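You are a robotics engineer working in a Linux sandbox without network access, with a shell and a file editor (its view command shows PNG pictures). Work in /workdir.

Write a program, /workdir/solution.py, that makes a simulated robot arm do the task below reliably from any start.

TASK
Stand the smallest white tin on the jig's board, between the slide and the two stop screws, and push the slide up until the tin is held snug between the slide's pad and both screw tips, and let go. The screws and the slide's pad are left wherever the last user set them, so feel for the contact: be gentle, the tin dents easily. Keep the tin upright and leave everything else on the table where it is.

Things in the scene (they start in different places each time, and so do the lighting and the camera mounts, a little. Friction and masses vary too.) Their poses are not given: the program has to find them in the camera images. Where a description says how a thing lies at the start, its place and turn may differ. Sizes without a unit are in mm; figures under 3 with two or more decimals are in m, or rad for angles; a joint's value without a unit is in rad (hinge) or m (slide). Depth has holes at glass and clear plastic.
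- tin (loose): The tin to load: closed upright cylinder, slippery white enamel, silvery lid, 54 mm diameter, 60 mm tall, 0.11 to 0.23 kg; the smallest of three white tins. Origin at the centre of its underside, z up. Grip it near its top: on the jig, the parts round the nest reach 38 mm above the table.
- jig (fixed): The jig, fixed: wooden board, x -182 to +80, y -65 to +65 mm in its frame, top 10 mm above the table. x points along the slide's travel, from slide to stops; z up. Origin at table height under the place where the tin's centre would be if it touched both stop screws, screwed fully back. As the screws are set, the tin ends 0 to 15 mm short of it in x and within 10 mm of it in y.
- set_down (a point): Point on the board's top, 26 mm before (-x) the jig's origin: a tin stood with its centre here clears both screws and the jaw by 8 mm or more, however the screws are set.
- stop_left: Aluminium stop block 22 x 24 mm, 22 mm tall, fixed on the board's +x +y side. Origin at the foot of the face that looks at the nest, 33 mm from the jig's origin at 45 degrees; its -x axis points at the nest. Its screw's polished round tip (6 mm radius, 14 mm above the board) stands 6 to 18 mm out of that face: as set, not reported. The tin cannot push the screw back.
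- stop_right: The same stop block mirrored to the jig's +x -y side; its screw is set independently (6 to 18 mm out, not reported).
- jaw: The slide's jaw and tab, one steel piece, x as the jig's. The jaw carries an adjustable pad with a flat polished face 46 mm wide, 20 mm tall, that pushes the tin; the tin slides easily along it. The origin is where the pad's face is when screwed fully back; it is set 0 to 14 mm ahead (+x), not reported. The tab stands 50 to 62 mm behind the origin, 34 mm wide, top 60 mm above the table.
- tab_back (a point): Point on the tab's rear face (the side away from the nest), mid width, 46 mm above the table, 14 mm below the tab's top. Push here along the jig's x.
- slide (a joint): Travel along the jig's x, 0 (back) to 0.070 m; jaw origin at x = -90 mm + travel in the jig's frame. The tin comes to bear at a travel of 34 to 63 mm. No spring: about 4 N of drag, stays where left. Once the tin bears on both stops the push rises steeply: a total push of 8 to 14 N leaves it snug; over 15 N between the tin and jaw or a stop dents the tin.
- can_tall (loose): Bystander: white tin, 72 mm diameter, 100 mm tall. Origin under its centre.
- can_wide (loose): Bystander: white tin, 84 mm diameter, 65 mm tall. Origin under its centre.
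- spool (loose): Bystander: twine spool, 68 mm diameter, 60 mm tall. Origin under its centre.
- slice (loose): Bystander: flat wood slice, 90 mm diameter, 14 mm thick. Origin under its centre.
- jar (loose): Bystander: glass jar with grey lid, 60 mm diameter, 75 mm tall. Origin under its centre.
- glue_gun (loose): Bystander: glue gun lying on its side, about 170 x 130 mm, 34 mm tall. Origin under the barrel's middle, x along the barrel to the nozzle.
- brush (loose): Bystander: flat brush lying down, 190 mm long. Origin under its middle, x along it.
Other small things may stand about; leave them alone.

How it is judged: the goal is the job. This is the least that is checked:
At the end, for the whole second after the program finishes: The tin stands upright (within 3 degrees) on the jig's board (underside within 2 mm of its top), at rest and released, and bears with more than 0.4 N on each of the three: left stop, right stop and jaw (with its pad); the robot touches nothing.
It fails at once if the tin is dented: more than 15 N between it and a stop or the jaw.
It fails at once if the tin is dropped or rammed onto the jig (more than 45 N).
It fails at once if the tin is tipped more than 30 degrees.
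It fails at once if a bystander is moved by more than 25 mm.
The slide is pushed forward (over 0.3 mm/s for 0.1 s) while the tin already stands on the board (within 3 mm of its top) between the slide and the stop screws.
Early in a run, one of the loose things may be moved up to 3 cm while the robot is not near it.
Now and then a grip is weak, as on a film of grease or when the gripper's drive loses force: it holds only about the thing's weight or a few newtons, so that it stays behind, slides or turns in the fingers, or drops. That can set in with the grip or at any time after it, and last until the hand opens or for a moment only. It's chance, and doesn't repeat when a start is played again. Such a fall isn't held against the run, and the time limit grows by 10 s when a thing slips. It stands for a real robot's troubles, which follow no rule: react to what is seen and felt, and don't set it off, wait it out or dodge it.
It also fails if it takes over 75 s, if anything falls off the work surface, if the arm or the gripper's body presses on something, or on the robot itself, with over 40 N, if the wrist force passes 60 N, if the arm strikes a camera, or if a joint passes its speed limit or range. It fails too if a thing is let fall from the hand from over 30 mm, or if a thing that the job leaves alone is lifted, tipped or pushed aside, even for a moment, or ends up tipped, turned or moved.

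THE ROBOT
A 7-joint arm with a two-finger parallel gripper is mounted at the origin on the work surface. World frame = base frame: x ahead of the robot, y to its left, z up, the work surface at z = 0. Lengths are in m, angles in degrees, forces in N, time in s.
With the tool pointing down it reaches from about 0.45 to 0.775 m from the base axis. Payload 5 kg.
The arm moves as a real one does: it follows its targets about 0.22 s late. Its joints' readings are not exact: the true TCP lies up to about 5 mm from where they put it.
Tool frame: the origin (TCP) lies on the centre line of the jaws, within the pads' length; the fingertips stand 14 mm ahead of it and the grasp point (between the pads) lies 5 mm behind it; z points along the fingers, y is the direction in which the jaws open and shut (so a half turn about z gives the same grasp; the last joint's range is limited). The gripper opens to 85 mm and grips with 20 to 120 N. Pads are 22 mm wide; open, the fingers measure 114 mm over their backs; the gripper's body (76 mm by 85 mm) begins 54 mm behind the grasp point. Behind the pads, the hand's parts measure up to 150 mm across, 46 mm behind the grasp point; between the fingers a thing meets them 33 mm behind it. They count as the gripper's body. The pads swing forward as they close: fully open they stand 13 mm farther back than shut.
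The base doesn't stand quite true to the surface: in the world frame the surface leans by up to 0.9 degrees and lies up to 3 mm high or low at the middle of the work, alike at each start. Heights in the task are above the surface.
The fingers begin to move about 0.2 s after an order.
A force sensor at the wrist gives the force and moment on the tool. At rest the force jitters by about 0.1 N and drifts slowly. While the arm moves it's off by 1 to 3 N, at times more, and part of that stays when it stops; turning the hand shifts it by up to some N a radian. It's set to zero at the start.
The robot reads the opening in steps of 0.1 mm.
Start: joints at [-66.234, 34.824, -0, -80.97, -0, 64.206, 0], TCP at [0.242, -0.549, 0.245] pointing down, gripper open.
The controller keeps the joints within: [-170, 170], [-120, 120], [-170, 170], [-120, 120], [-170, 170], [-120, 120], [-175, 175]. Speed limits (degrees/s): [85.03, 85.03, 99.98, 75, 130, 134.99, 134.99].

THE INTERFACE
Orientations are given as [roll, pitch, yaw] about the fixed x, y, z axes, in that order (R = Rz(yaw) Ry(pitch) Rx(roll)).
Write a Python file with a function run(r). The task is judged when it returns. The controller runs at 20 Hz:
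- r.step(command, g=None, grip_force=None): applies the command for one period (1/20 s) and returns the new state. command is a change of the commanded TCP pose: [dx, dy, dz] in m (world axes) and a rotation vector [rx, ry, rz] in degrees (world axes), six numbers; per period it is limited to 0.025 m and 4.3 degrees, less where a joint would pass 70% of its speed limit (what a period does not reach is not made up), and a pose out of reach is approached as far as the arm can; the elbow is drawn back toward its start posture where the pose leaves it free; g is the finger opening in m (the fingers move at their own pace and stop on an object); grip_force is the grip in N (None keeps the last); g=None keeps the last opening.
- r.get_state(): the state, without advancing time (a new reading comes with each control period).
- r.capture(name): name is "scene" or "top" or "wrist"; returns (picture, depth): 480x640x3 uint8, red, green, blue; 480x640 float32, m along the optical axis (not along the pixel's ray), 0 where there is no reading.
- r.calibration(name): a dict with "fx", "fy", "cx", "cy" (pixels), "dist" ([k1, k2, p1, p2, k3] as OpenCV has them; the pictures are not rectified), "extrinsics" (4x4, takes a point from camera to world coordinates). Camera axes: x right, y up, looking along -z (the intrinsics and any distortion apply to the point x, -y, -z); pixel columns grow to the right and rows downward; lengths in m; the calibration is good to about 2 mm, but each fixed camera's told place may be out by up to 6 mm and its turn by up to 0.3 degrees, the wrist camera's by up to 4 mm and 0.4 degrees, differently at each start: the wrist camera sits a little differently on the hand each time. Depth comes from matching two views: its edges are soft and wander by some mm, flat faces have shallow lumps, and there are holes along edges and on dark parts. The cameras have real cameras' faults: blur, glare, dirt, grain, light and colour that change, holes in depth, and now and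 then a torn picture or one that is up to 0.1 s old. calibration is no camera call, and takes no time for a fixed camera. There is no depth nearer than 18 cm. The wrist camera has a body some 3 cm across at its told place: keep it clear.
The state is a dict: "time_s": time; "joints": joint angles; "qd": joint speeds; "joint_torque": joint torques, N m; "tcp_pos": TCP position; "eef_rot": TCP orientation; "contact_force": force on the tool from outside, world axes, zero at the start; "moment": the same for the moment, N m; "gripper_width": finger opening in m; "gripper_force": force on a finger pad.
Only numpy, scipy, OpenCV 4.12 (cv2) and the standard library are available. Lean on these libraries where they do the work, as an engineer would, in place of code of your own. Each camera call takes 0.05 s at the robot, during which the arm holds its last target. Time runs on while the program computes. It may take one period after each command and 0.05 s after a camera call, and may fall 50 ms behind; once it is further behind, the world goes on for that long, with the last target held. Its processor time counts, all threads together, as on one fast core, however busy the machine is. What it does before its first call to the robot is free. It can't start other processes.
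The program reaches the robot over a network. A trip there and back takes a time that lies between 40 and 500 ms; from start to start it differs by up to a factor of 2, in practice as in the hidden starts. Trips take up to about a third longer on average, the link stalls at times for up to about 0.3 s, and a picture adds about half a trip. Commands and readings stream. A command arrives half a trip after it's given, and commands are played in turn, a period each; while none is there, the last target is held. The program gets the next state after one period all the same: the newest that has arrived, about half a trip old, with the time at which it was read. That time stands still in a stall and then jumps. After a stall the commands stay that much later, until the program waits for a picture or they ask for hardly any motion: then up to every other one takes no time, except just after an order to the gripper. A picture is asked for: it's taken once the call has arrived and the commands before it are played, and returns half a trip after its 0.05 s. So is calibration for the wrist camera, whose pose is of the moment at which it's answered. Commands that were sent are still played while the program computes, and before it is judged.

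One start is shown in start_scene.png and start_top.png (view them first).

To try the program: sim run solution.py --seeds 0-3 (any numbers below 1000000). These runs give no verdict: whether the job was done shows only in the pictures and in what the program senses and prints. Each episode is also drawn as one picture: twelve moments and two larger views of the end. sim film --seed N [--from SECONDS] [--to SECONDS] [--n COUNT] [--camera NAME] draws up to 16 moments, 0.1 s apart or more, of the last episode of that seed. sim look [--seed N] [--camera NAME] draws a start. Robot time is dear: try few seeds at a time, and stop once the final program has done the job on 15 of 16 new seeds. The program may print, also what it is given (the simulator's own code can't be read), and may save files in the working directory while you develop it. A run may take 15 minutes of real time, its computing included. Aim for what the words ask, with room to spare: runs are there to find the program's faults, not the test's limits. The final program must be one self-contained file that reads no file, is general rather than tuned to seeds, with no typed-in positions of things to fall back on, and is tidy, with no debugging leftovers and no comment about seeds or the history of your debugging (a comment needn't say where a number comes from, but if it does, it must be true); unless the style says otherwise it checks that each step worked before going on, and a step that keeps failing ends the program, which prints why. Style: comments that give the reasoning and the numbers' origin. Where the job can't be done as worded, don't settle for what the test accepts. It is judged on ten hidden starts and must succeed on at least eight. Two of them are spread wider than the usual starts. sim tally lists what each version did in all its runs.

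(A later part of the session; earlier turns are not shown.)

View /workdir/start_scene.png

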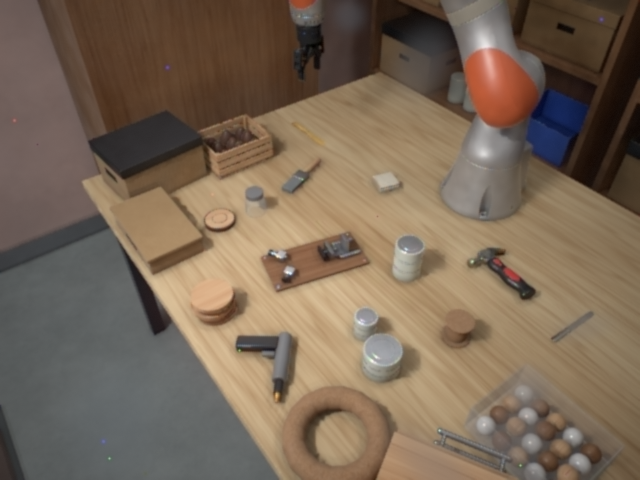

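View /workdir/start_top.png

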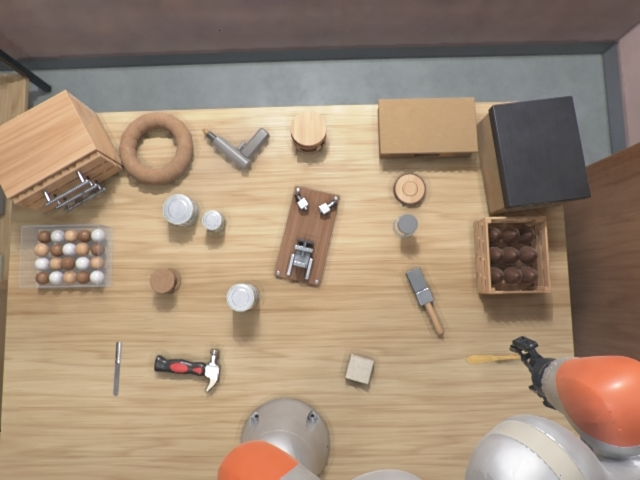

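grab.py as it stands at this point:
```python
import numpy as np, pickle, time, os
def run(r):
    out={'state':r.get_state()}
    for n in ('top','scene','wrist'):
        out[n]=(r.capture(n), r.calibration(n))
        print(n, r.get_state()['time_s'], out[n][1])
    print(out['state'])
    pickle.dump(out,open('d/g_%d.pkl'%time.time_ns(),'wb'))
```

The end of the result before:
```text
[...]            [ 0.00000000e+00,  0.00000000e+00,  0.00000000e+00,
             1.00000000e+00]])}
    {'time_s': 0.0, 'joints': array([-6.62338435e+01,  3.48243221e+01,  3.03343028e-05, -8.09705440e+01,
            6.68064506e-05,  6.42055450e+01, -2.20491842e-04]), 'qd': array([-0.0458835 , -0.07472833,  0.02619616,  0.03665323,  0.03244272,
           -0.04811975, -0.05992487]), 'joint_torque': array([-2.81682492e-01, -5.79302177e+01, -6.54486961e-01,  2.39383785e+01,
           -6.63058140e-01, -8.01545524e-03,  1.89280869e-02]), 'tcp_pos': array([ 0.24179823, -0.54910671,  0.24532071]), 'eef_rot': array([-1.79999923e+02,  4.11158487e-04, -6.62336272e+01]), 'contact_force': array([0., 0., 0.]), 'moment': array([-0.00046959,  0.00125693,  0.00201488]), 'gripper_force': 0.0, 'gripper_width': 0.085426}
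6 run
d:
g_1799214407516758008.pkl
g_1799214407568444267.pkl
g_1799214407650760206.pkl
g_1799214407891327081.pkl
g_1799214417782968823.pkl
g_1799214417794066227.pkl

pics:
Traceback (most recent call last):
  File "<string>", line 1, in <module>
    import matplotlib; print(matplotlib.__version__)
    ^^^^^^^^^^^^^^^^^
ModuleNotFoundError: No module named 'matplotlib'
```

```bash
cd /workdir; cat > v.py <<'E'
import pickle,glob,cv2,numpy as np
fs=sorted(glob.glob('d/g_*.pkl'))
T=[];H=[]
def cloud(d,c):
    K=np.array([[c['fx'],0,c['cx']],[0,c['fy'],c['cy']],[0,0,1]])
    u,v=np.meshgrid(np.arange(640.),np.arange(480.))
    n=cv2.undistortPoints(np.stack([u,v],-1).reshape(-1,1,2),K,c['dist']).reshape(480,640,2)
    p=np.stack([n[...,0]*d,-n[...,1]*d,-d],-1)
    E=c['extrinsics'];return p@E[:3,:3].T+E[:3,3]
for f in fs:
    o=pickle.load(open(f,'rb'));(im,d),c=o['top']
    P=cloud(d,c)
    h=cv2.applyColorMap(np.clip((P[...,2]+.02)/.14*255,0,255).astype('u1'),cv2.COLORMAP_TURBO);h[d==0]=0
    T.append(im[60:380,60:560,::-1]);H.append(h[60:380,60:560])
cv2.imwrite('a.png',np.vstack([np.hstack(T[:3]),np.hstack(H[:3]),np.hstack(T[3:]),np.hstack(H[3:])]))
o=pickle.load(open(fs[0],'rb'));cv2.imwrite('b.png',o['wrist'][0][0][...,::-1])
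E
python3 v.py
```

View /workdir/a.png

View /workdir/b.png

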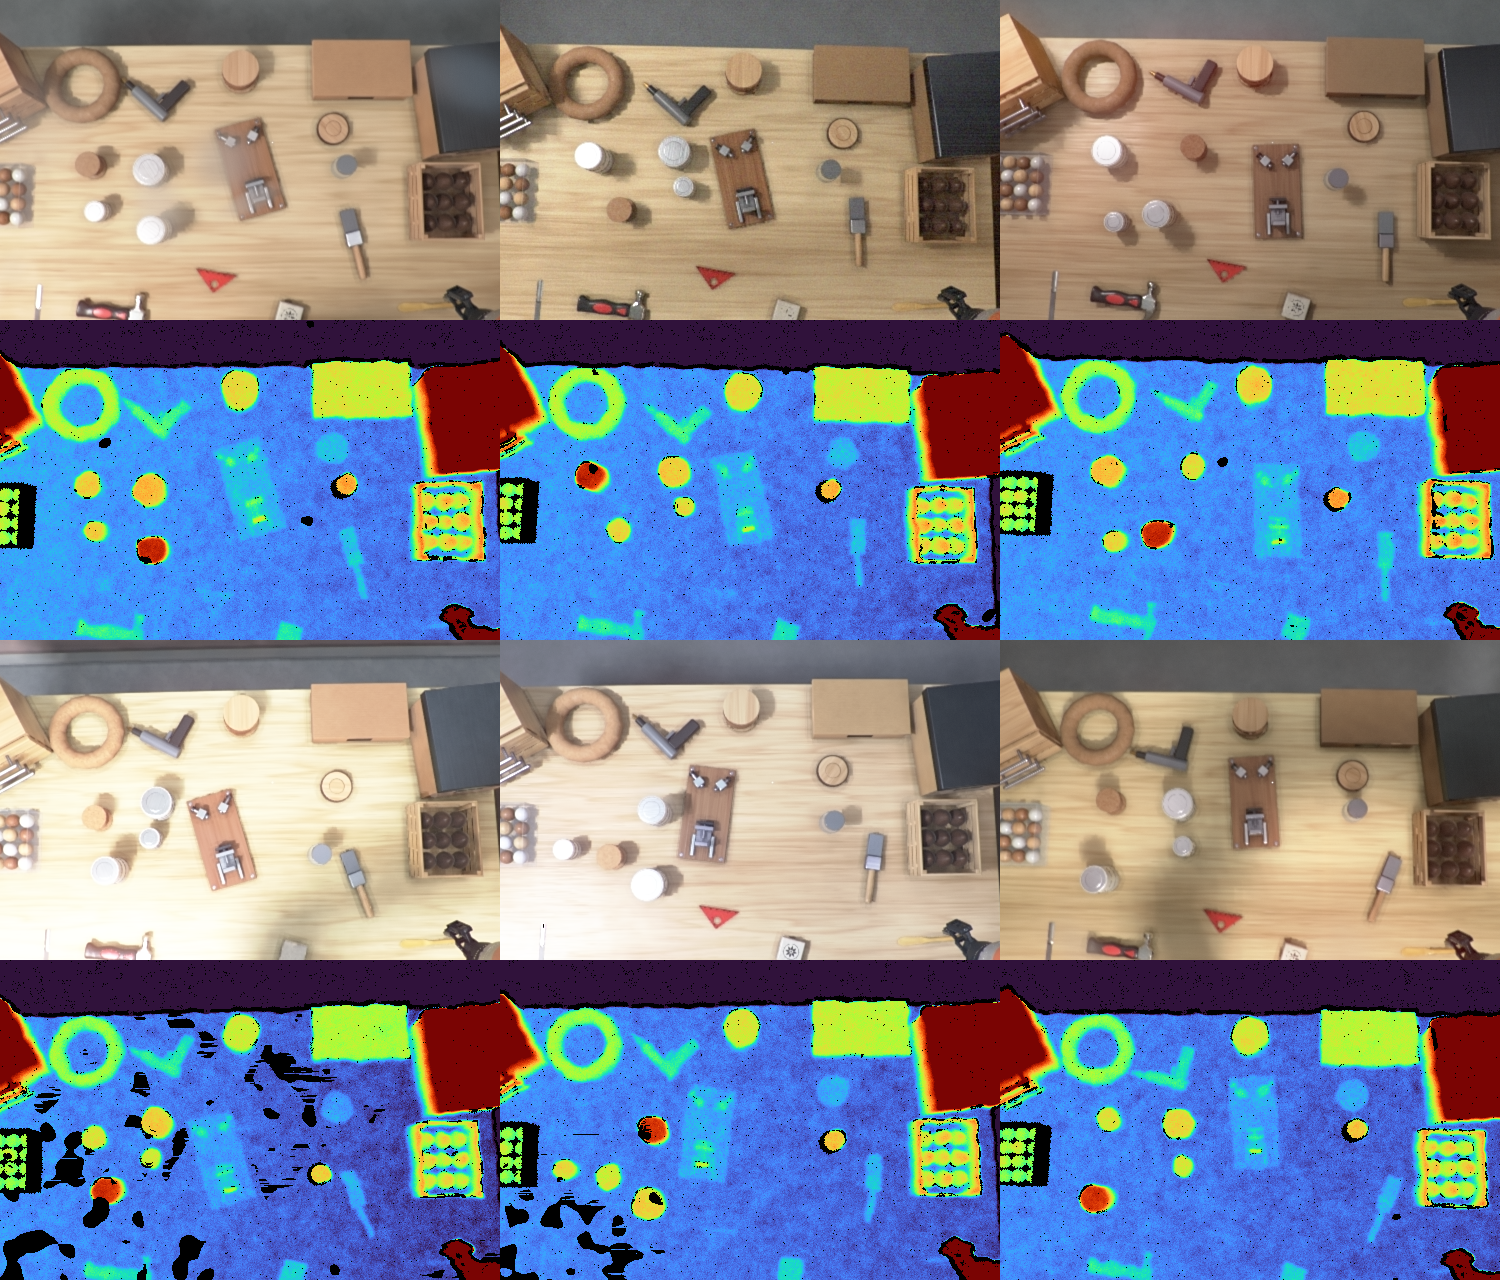

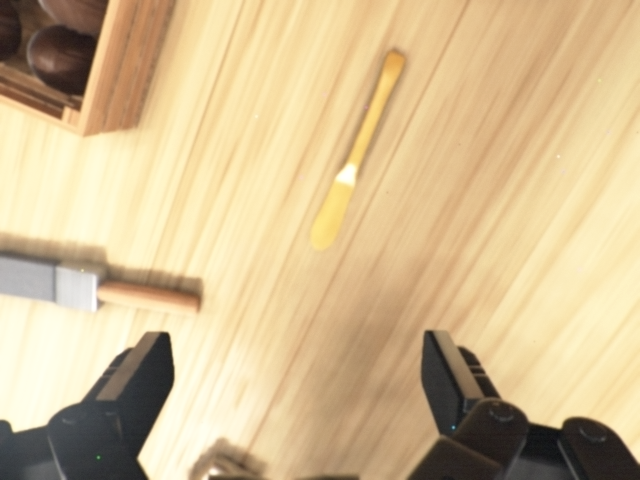

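```bash
cd /workdir; cat > p0.py <<'E'
import numpy as np, cv2
from scipy.spatial.transform import Rotation as Rot
def cloud(d,c):
    K=np.array([[c['fx'],0,c['cx']],[0,c['fy'],c['cy']],[0,0,1]])
    u,v=np.meshgrid(np.arange(640.),np.arange(480.))
    n=cv2.undistortPoints(np.stack([u,v],-1).reshape(-1,1,2),K,c['dist']).reshape(480,640,2)
    p=np.stack([n[...,0]*d,-n[...,1]*d,-d],-1)
    E=c['extrinsics'];return p@E[:3,:3].T+E[:3,3]
def plane(P):
    P=P[(abs(P[:,2])<.03)][::7]
    A=np.c_[P[:,:2],np.ones(len(P))]; k=np.ones(len(P),bool)
    for t in (.012,.008,.005,.004,.003,.003):
        w=np.linalg.lstsq(A[k],P[k,2],rcond=None)[0]; k=abs(P[:,2]-A@w)<t
    return w
C=.004;X0,Y0=.3,-.55
def hmap(d,c):
    P=cloud(d,c)[d>0]
    P=P[(P[:,0]>X0)&(P[:,0]<.9)&(abs(P[:,1])<.55)]
    w=plane(P);h=P[:,2]-P[:,:2]@w[:2]-w[2]
    ix=((P[:,0]-X0)/C).astype(int);iy=((P[:,1]-Y0)/C).astype(int)
    H=np.full((275,150),-1.,'f4');np.maximum.at(H,(iy,ix),h)
    return H,w
def jig(H):
    v=(H>-.5).astype('f4');best=(-9,)
    g=np.mgrid[-55:56,-55:56]*C
    F=np.clip(H,0,.01)/.01*v; F=F-.5*v; G=np.clip(H-.012,0,.015)/.015*v
    for a in np.radians(np.arange(0,360,4)):
        x=np.cos(a)*g[1]+np.sin(a)*g[0];y=-np.sin(a)*g[1]+np.cos(a)*g[0]
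        b=(abs(x+.051)<.131)&(abs(y)<.065);r=(abs(x+.051)<.151)&(abs(y)<.085)&~b
        p=(np.hypot(x-.031,abs(y)-.031)<.014)|((abs(x+.12)<.035)&(abs(y)<.02))
        s=cv2.filter2D(F,-1,(b/b.sum()-r/r.sum()).astype('f4'),borderType=0)+.5*cv2.filter2D(G,-1,(p/p.sum()-(b&~p)/(b&~p).sum()).astype('f4'),borderType=0)
        _,m,_,l=cv2.minMaxLoc(s)
        if m>best[0]:best=(m,X0+(l[0]+.5)*C,Y0+(l[1]+.5)*C,a)
    return best
def blobs(H):
    n,L,st,ce=cv2.connectedComponentsWithStats((H>.045).astype('u1'))
    return [(X0+(ce[i,0]+.5)*C,Y0+(ce[i,1]+.5)*C,2*C*np.sqrt(st[i,4]/np.pi),np.percentile(H[L==i],70)) for i in range(1,n) if 60<st[i,4]<500]
E
cat > t.py <<'E'
from p0 import *
import pickle,glob,time
for f in sorted(glob.glob('d/g_*.pkl')):
    o=pickle.load(open(f,'rb'));(im,d),c=o['top'];t=time.time()
    H,w=hmap(d,c);print(w,np.round(jig(H),3),time.time()-t);print(np.round(blobs(H),3))
E
python3 t.py
```

```text
[0.00106627 0.01054176 0.00458337] [ 1.092  0.65  -0.088  0.279] 1.046922206878662
[[ 0.497 -0.542  0.058  0.084]
 [ 0.602 -0.357  0.056  0.077]
 [ 0.86  -0.08   0.096  0.062]
 [ 0.438  0.145  0.071  0.102]
 [ 0.592  0.161  0.086  0.068]
 [ 0.852  0.283  0.049  0.048]
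 [ 0.485  0.303  0.052  0.062]
 [ 0.79   0.392  0.072  0.048]
 [ 0.608  0.325  0.068  0.061]]
[0.00394192 0.00986998 0.00047622] [ 1.066  0.63  -0.068  0.209] 1.037107229232788
[[ 0.51  -0.542  0.054  0.086]
 [ 0.598 -0.318  0.055  0.076]
 [ 0.863 -0.079  0.094  0.063]
 [ 0.547  0.074  0.052  0.062]
 [ 0.64   0.104  0.084  0.066]
 [ 0.48   0.247  0.06   0.063]
 [ 0.808  0.368  0.095  0.049]
 [ 0.619  0.32   0.072  0.102]
 [ 0.887  0.299  0.035  0.049]]
[0.00136141 0.00531247 0.0037264 ] [ 1.08   0.574 -0.148  0.07 ] 1.0468642711639404
[[ 0.503 -0.545  0.05   0.085]
 [ 0.553 -0.312  0.057  0.079]
 [ 0.858 -0.082  0.094  0.065]
 [ 0.632  0.079  0.065  0.061]
 [ 0.447  0.163  0.077  0.102]
 [ 0.424  0.284  0.057  0.062]
 [ 0.835  0.285  0.06   0.048]
 [ 0.615  0.311  0.085  0.068]
 [ 0.807  0.406  0.072  0.048]]
[ 0.00063678  0.01397463 -0.0018633 ] [0.984 0.566 0.008 0.279] 0.9055840969085693
[[ 0.502 -0.539  0.067  0.084]
 [ 0.465 -0.276  0.054  0.076]
 [ 0.858 -0.071  0.096  0.063]
 [ 0.614  0.161  0.083  0.069]
 [ 0.518  0.177  0.05   0.06 ]
 [ 0.434  0.287  0.07   0.102]
 [ 0.798  0.32   0.071  0.049]
 [ 0.575  0.333  0.064  0.061]
 [ 0.808  0.443  0.044  0.048]]
[ 0.00104937  0.00883519 -0.0002157 ] [1.016 0.63  0.012 6.144] 0.6841912269592285
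[[ 0.497 -0.543  0.054  0.083]
 [ 0.547 -0.323  0.057  0.076]
 [ 0.858 -0.082  0.094  0.063]
 [ 0.582  0.147  0.066  0.102]
 [ 0.386  0.171  0.079  0.068]
 [ 0.459  0.276  0.065  0.06 ]
 [ 0.481  0.392  0.055  0.063]]
[-0.00031065  0.00840529 -0.00027175] [ 1.014  0.674 -0.092  0.07 ] 0.8231194019317627
[[ 0.496 -0.543  0.055  0.082]
 [ 0.597 -0.371  0.056  0.076]
 [ 0.856 -0.081  0.098  0.064]
 [ 0.492  0.096  0.053  0.061]
 [ 0.609  0.11   0.084  0.067]
 [ 0.803  0.369  0.089  0.049]
 [ 0.619  0.304  0.063  0.062]
 [ 0.401  0.32   0.076  0.102]]
```

```bash
cd /workdir; cat p0.py > probe.py; cat >> probe.py <<'E'
import pickle,time
def run(r):
    out={}
    s=r.get_state();cur=np.r_[s['tcp_pos'],s['eef_rot'][2]]
    log=[]
    def go(t,g=None):
        nonlocal cur
        t=np.array(t);d=t-cur
        n=int(max(np.linalg.norm(d[:3])/.3,abs(d[3])/60,.4)*1.5*20)
        u=np.linspace(0,1,n+1);u=u*u*(3-2*u)
        for k in np.diff(u):
            s=r.step([*(d[:3]*k),0,0,d[3]*k],g=g);log.append(s)
        for k in range(10): s=r.step([0]*6,g=g);log.append(s)
        cur=t
    def shot(n):
        out[n]=(r.capture('wrist'),r.calibration('wrist'),r.get_state());print(n,np.round(cur,4),np.round(out[n][2]['tcp_pos'],4),out[n][2]['eef_rot'],out[n][2]['contact_force'],out[n][2]['time_s'])
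    out['top']=(r.capture('top'),r.calibration('top'))
    H,w=hmap(out['top'][0][1],out['top'][1]);_,x,y,a=jig(H);a=(a+np.pi)%(2*np.pi)-np.pi
    b=min([b for b in blobs(H) if .055<b[3]<.068],key=lambda b:b[2])
    out['jig']=(x,y,a);out['tin']=b
    e=np.array([np.cos(a),np.sin(a)])
    go([*(np.array([x,y])-.09*e),.22,np.degrees(a)]);shot('j0')
    go([*(np.array([x,y])-.08*e),.14,np.degrees(a)]);shot('j1')
    go([*(np.array([x,y])-.08*e),.14,np.degrees(a)],g=0);shot('j2')
    go([b[0]-.02,b[1],.17,0],g=.085);shot('t0')
    go([b[0],b[1]-.02,.17,90]);shot('t1')
    out['log']=log
    pickle.dump(out,open('d/p_%d.pkl'%time.time_ns(),'wb'))
E
sim run probe.py --seeds 0,3,4
cat > v.py <<'E'
from p0 import *
import pickle,glob
R=[]
for f in sorted(glob.glob('d/p_*.pkl')):
    o=pickle.load(open(f,'rb'));row=[]
    for n in ('j0','j1','t0'):
        (im,d),c,s=o[n];P=cloud(d,c)
        h=cv2.applyColorMap(np.clip((P[...,2]+.01)/.09*255,0,255).astype('u1'),cv2.COLORMAP_TURBO);h[d==0]=0
        row.append(np.vstack([im[...,::-1],h]))
    R.append(np.hstack(row))
for i,x in enumerate(R):cv2.imwrite('a%d.png'%i,x)
E
python3 v.py
```

View /workdir/a0.png

View /workdir/a1.png

View /workdir/a2.png

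```text
seed 0: ran (13.83 s, 0.42 s of it while the program computed)
  peaks (forces smoothed over 0.04 s; joint_speed as a share of its limit): {'wrist_N': 1.3, 'joint_speed': 0.41}
  printed:
    j0 [ 0.5635 -0.1128  0.22   16.    ] [ 0.5635 -0.1128  0.22  ] [-1.79999491e+02  1.96993475e-03  1.59957093e+01] [-1.55449401 -0.78808048 -0.20123558] 3.9833
    j1 [ 0.5731 -0.1101  0.14   16.    ] [ 0.5731 -0.11    0.1401] [-1.79999134e+02  1.71151466e-03  1.60000018e+01] [-1.69361048 -0.87368899  0.01567492] 5.3167
    j2 [ 0.5731 -0.1101  0.14   16.    ] [ 0.5731 -0.11    0.14  ] [-1.79999818e+02  9.93057509e-04  1.60000430e+01] [-1.61474855 -0.82420058 -0.20695992] 6.65
    t0 [0.4648 0.3033 0.17   0.    ] [0.4649 0.3033 0.17  ] [1.79999886e+02 3.56679576e-04 9.90436089e-04] [-1.22838925 -0.54451405 -0.08236387] 9.525
    t1 [ 0.4848  0.2833  0.17   90.    ] [0.4848 0.2833 0.17  ] [-1.79998636e+02  1.34770798e-03  8.99924061e+01] [-0.88676529 -1.97693898 -0.06442575] 12.5
seed 3: ran (13.8 s, 0.54 s of it while the program computed)
  peaks (forces smoothed over 0.04 s; joint_speed as a share of its limit): {'wrist_N': 2.09, 'joint_speed': 0.42}
  printed:
    j0 [ 0.4842 -0.1543  0.22    4.    ] [ 0.4842 -0.1543  0.22  ] [-1.79999822e+02  1.48393085e-03  3.99483828e+00] [-0.56821328 -0.18410402 -0.39289398] 3.7083
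    j1 [ 0.4942 -0.1536  0.14    4.    ] [ 0.4942 -0.1536  0.1401] [-1.79999382e+02  1.41515647e-03  4.00007754e+00] [-0.5215274   0.09656283 -0.33026284] 5.0583
    j2 [ 0.4942 -0.1536  0.14    4.    ] [ 0.4942 -0.1536  0.14  ] [-1.79999830e+02  6.76293028e-04  4.00028739e+00] [-0.34707642  0.12907017 -0.2825947 ] 6.4
    t0 [0.4043 0.2836 0.17   0.    ] [0.4043 0.2836 0.17  ] [1.79999920e+02 5.48087391e-04 5.60365647e-04] [-0.43906241  0.06802653 -0.42911714] 9.4083
    t1 [ 0.4243  0.2636  0.17   90.    ] [0.4242 0.2636 0.17  ] [-1.79998859e+02  1.31646071e-03  8.99927425e+01] [-0.45436121 -0.53679442 -0.3978104 ] 12.4667
seed 4: ran (13.47 s, 0.57 s of it while the program computed)
  peaks (forces smoothed over 0.04 s; joint_speed as a share of its limit): {'wrist_N': 1.49, 'joint_speed': 0.41}
  printed:
    j0 [ 0.5842 -0.0983  0.22    4.    ] [ 0.5842 -0.0983  0.22  ] [1.79999971e+02 8.02175215e-04 3.99904169e+00] [ 0.80001339 -0.07537089  0.07087453] 4.45
    j1 [ 0.5942 -0.0976  0.14    4.    ] [ 0.5942 -0.0976  0.14  ] [-1.79999723e+02  1.28064075e-03  3.99963119e+00] [ 0.99944073  0.02049158 -0.00121791] 5.825
    j2 [ 0.5942 -0.0976  0.14    4.    ] [ 0.5942 -0.0976  0.14  ] [1.79999753e+02 5.18523297e-04 3.99989226e+00] [ 1.03012113 -0.02650873  0.01544368] 7.1833
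    t0 [0.4722 0.0956 0.17   0.    ] [0.4723 0.0956 0.17  ] [-1.79999993e+02  4.12245694e-04  1.41782079e-03] [ 0.90846568 -0.38579483  0.15496831] 9.1
    t1 [4.922e-01 7.560e-02 1.700e-01 9.000e+01] [0.4922 0.0756 0.17  ] [-1.79998868e+02  9.52531639e-04  8.99940603e+01] [ 1.44842287  0.79026716 -0.16358062] 12.125
seed 0 drawn, picture: /workdir/pics/film_9_0.png
seed 3 drawn, picture: /workdir/pics/film_9_3.png
seed 4 drawn, picture: /workdir/pics/film_9_4.png
3 run
```

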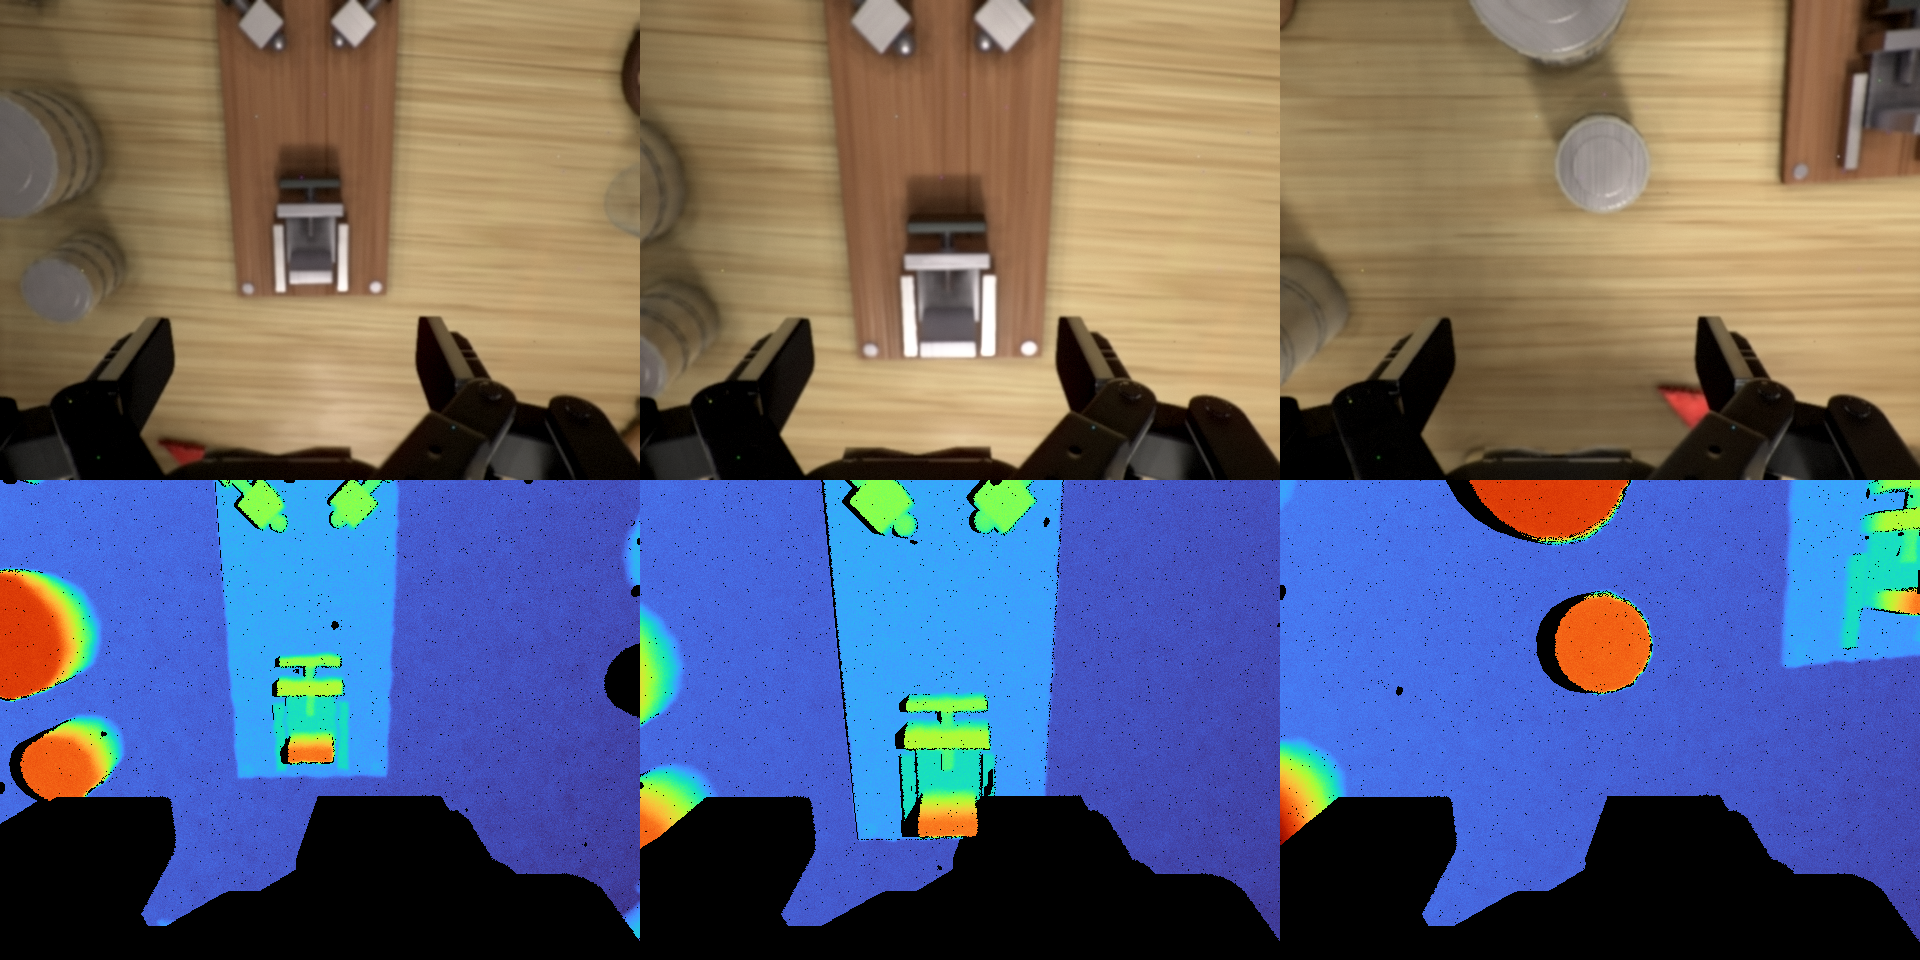

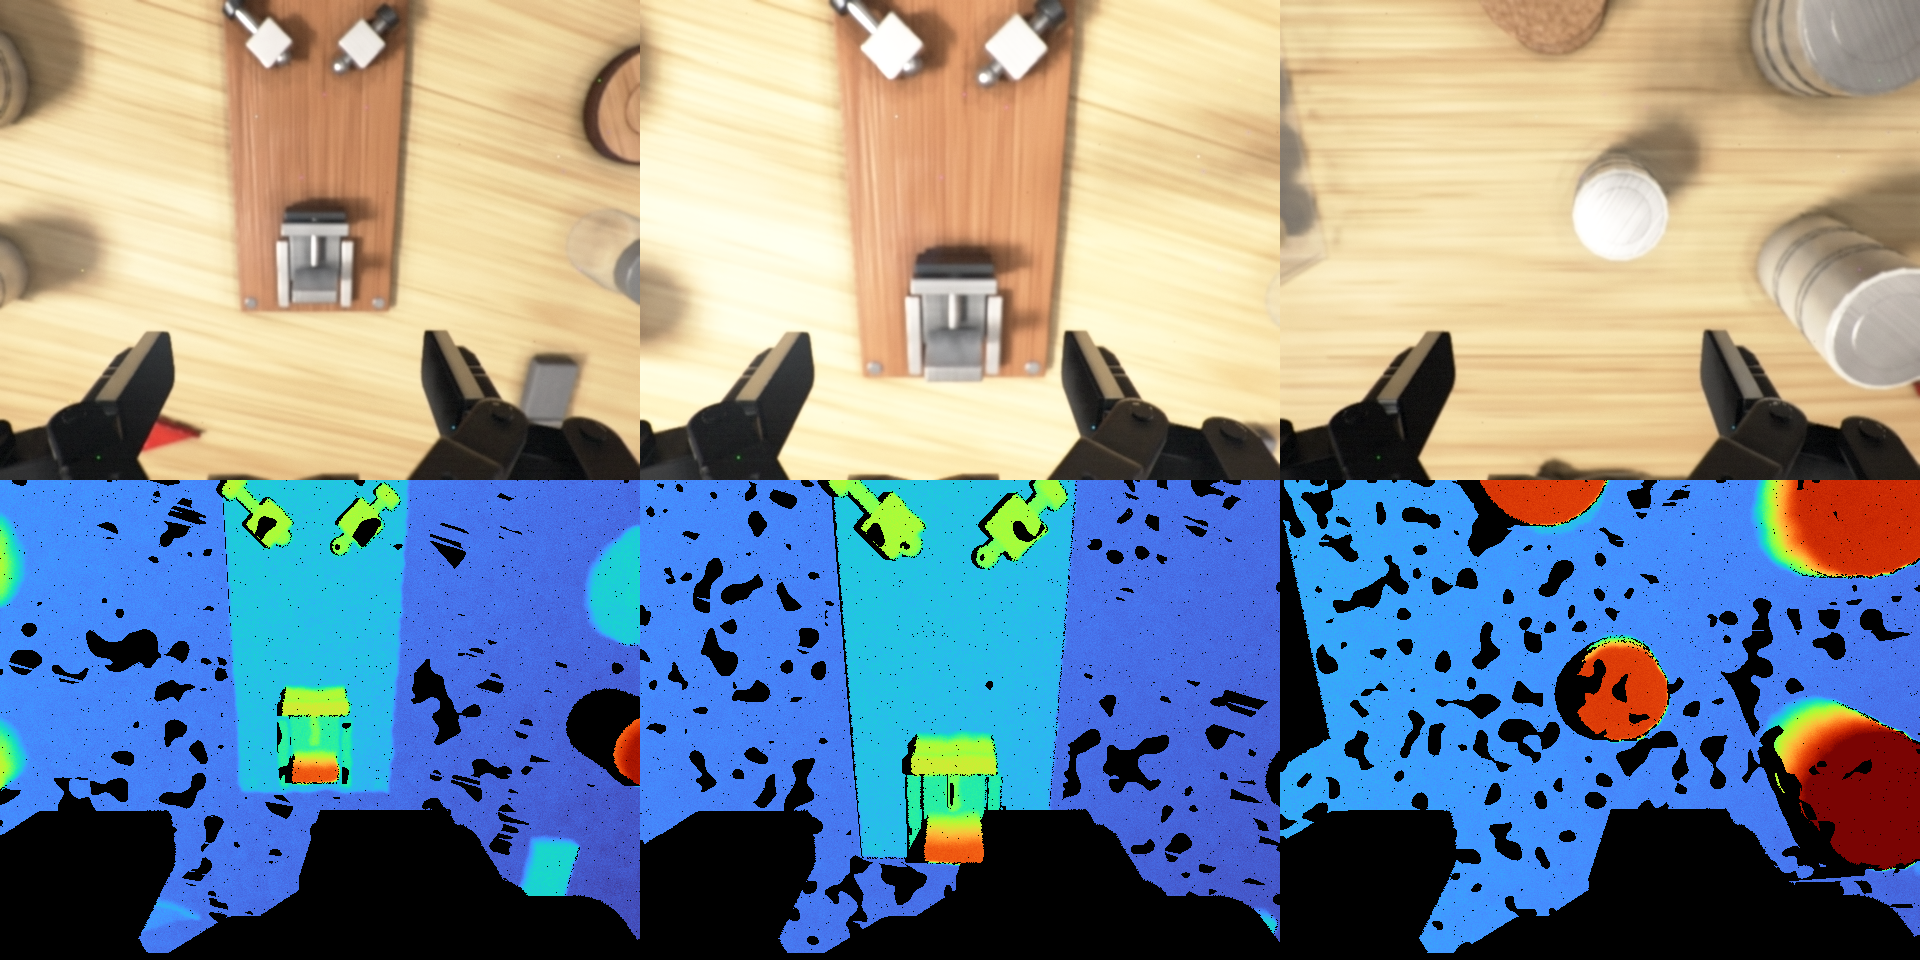

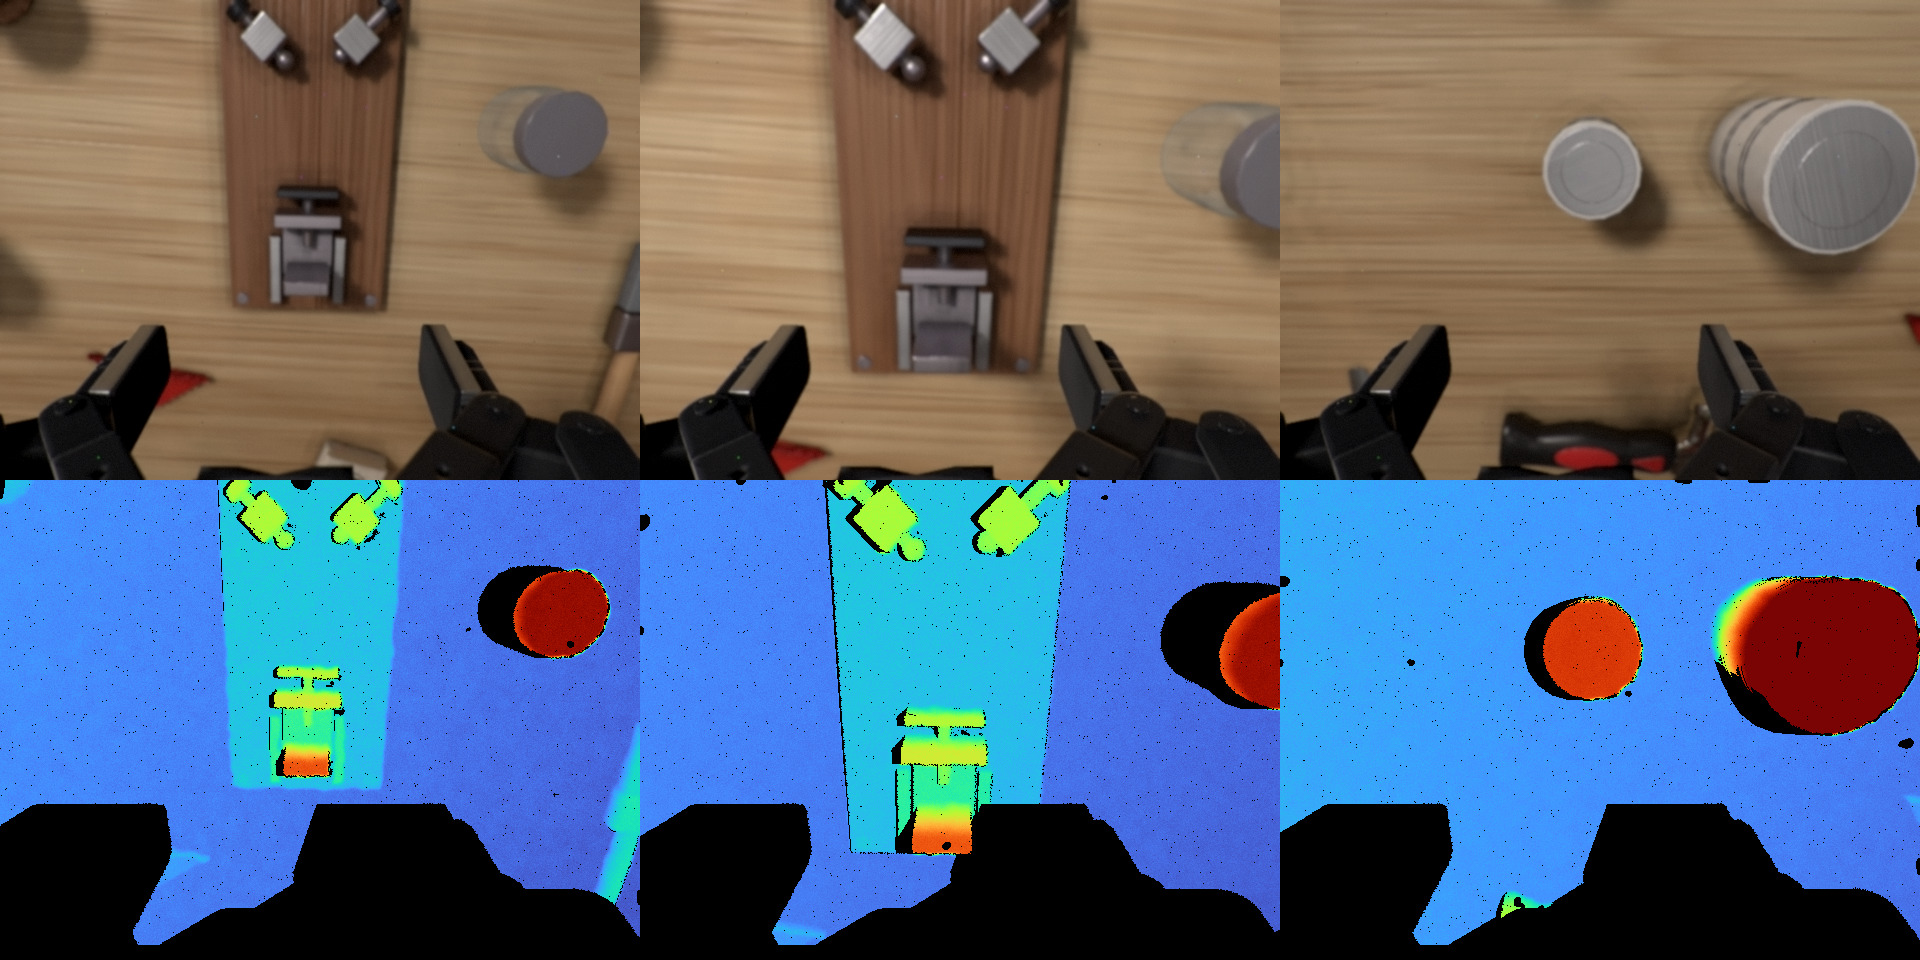

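```bash
cd /workdir; cat > grab.py <<'E'
import pickle, time
def run(r):
    out={'top':(r.capture('top'), r.calibration('top'))}
    pickle.dump(out,open('d/g_%d.pkl'%time.time_ns(),'wb'))
E
sim run grab.py --seeds 6-29 | tail -2
cat > t.py <<'E'
from p0 import *
import pickle,glob,time
T=[]
for f in sorted(glob.glob('d/g_*.pkl')):
    o=pickle.load(open(f,'rb'));(im,d),c=o['top'];t=time.time()
    H,w=hmap(d,c);s,x,y,a=jig(H);B=blobs(H)
    b=min([b for b in B if .055<b[3]<.068],key=lambda b:b[2])
    gap=min(np.hypot(q[0]-b[0],q[1]-b[1])-q[2]/2-.027 for q in B if q is not b)
    print('%.2f jig %.3f %.3f %4.0f tab r %.3f | tin'%(s,x,y,(np.degrees(a)+180)%360-180,np.hypot(x-.152*np.cos(a),y-.152*np.sin(a))),np.round(b,3),'r %.3f gap %.3f'%(np.hypot(*b[:2]),gap))
    T.append(im[100:350,90:470,::-1])
cv2.imwrite('a.png',np.vstack([np.hstack(T[i:i+5]) for i in range(0,30,5)]))
E
python3 t.py
```

View /workdir/a.png

```text
  peaks (forces smoothed over 0.04 s; joint_speed as a share of its limit): {'wrist_N': 0.03, 'joint_speed': 0.0}
24 run
1.09 jig 0.650 -0.088   16 tab r 0.520 | tin [0.485 0.303 0.052 0.062] r 0.572 gap 0.064
1.07 jig 0.630 -0.068   12 tab r 0.492 | tin [0.547 0.074 0.052 0.062] r 0.552 gap 0.029
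1.08 jig 0.574 -0.148    4 tab r 0.451 | tin [0.424 0.284 0.057 0.062] r 0.510 gap 0.058
0.98 jig 0.566 0.008   16 tab r 0.421 | tin [0.518 0.177 0.05  0.06 ] r 0.548 gap 0.029
1.02 jig 0.630 0.012   -8 tab r 0.481 | tin [0.481 0.392 0.055 0.063] r 0.621 gap 0.059
1.01 jig 0.674 -0.092    4 tab r 0.532 | tin [0.492 0.096 0.053 0.061] r 0.501 gap 0.048
0.97 jig 0.638 -0.060    8 tab r 0.494 | tin [0.431 0.225 0.051 0.064] r 0.486 gap 0.046
1.04 jig 0.582 -0.184   -8 tab r 0.461 | tin [0.572 0.069 0.052 0.061] r 0.576 gap 0.046
1.02 jig 0.586 -0.164   -8 tab r 0.458 | tin [0.546 0.155 0.047 0.062] r 0.568 gap 0.036
1.03 jig 0.602 -0.168   -8 tab r 0.475 | tin [0.443 0.227 0.054 0.062] r 0.498 gap 0.037
1.02 jig 0.606 -0.076  -12 tab r 0.459 | tin [0.484 0.202 0.053 0.062] r 0.525 gap 0.038
1.01 jig 0.570 -0.080  -16 tab r 0.426 | tin [0.494 0.295 0.052 0.062] r 0.575 gap 0.042
1.05 jig 0.622 -0.152   -8 tab r 0.489 | tin [0.543 0.312 0.054 0.061] r 0.626 gap 0.075
1.03 jig 0.582 -0.052    8 tab r 0.438 | tin [0.589 0.169 0.054 0.062] r 0.613 gap 0.043
1.03 jig 0.646 -0.188   12 tab r 0.544 | tin [0.598 0.344 0.052 0.061] r 0.690 gap 0.081
1.04 jig 0.646 -0.196    8 tab r 0.541 | tin [0.683 0.168 0.055 0.063] r 0.703 gap 0.111
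1.07 jig 0.570 -0.160   -4 tab r 0.444 | tin [0.686 0.065 0.055 0.063] r 0.689 gap 0.152
1.06 jig 0.618 -0.112   12 tab r 0.491 | tin [0.531 0.219 0.053 0.062] r 0.575 gap 0.048
1.06 jig 0.614 -0.080    4 tab r 0.471 | tin [0.544 0.188 0.051 0.062] r 0.576 gap 0.044
1.03 jig 0.646 -0.152  -16 tab r 0.512 | tin [0.5   0.128 0.054 0.062] r 0.516 gap 0.052
1.05 jig 0.646 -0.040  -12 tab r 0.497 | tin [0.424 0.22  0.053 0.062] r 0.478 gap 0.044
1.00 jig 0.678 -0.156  -16 tab r 0.544 | tin [0.504 0.171 0.054 0.063] r 0.532 gap 0.031
0.98 jig 0.614 -0.172   12 tab r 0.508 | tin [0.519 0.243 0.055 0.062] r 0.573 gap 0.026
0.99 jig 0.610 -0.124    0 tab r 0.474 | tin [0.56  0.292 0.056 0.062] r 0.632 gap 0.044
1.05 jig 0.610 -0.200  -12 tab r 0.491 | tin [0.569 0.049 0.051 0.063] r 0.571 gap 0.104
1.01 jig 0.614 -0.032  -12 tab r 0.465 | tin [0.657 0.231 0.055 0.062] r 0.696 gap 0.035
1.04 jig 0.690 -0.052   -4 tab r 0.540 | tin [0.387 0.211 0.054 0.06 ] r 0.441 gap 0.062
1.06 jig 0.562 -0.232    8 tab r 0.483 | tin [0.386 0.22  0.053 0.062] r 0.445 gap 0.057
0.99 jig 0.586 -0.104    4 tab r 0.449 | tin [0.391 0.214 0.052 0.062] r 0.446 gap 0.036
1.00 jig 0.598 -0.120    0 tab r 0.462 | tin [0.637 0.327 0.054 0.063] r 0.716 gap 0.113
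```

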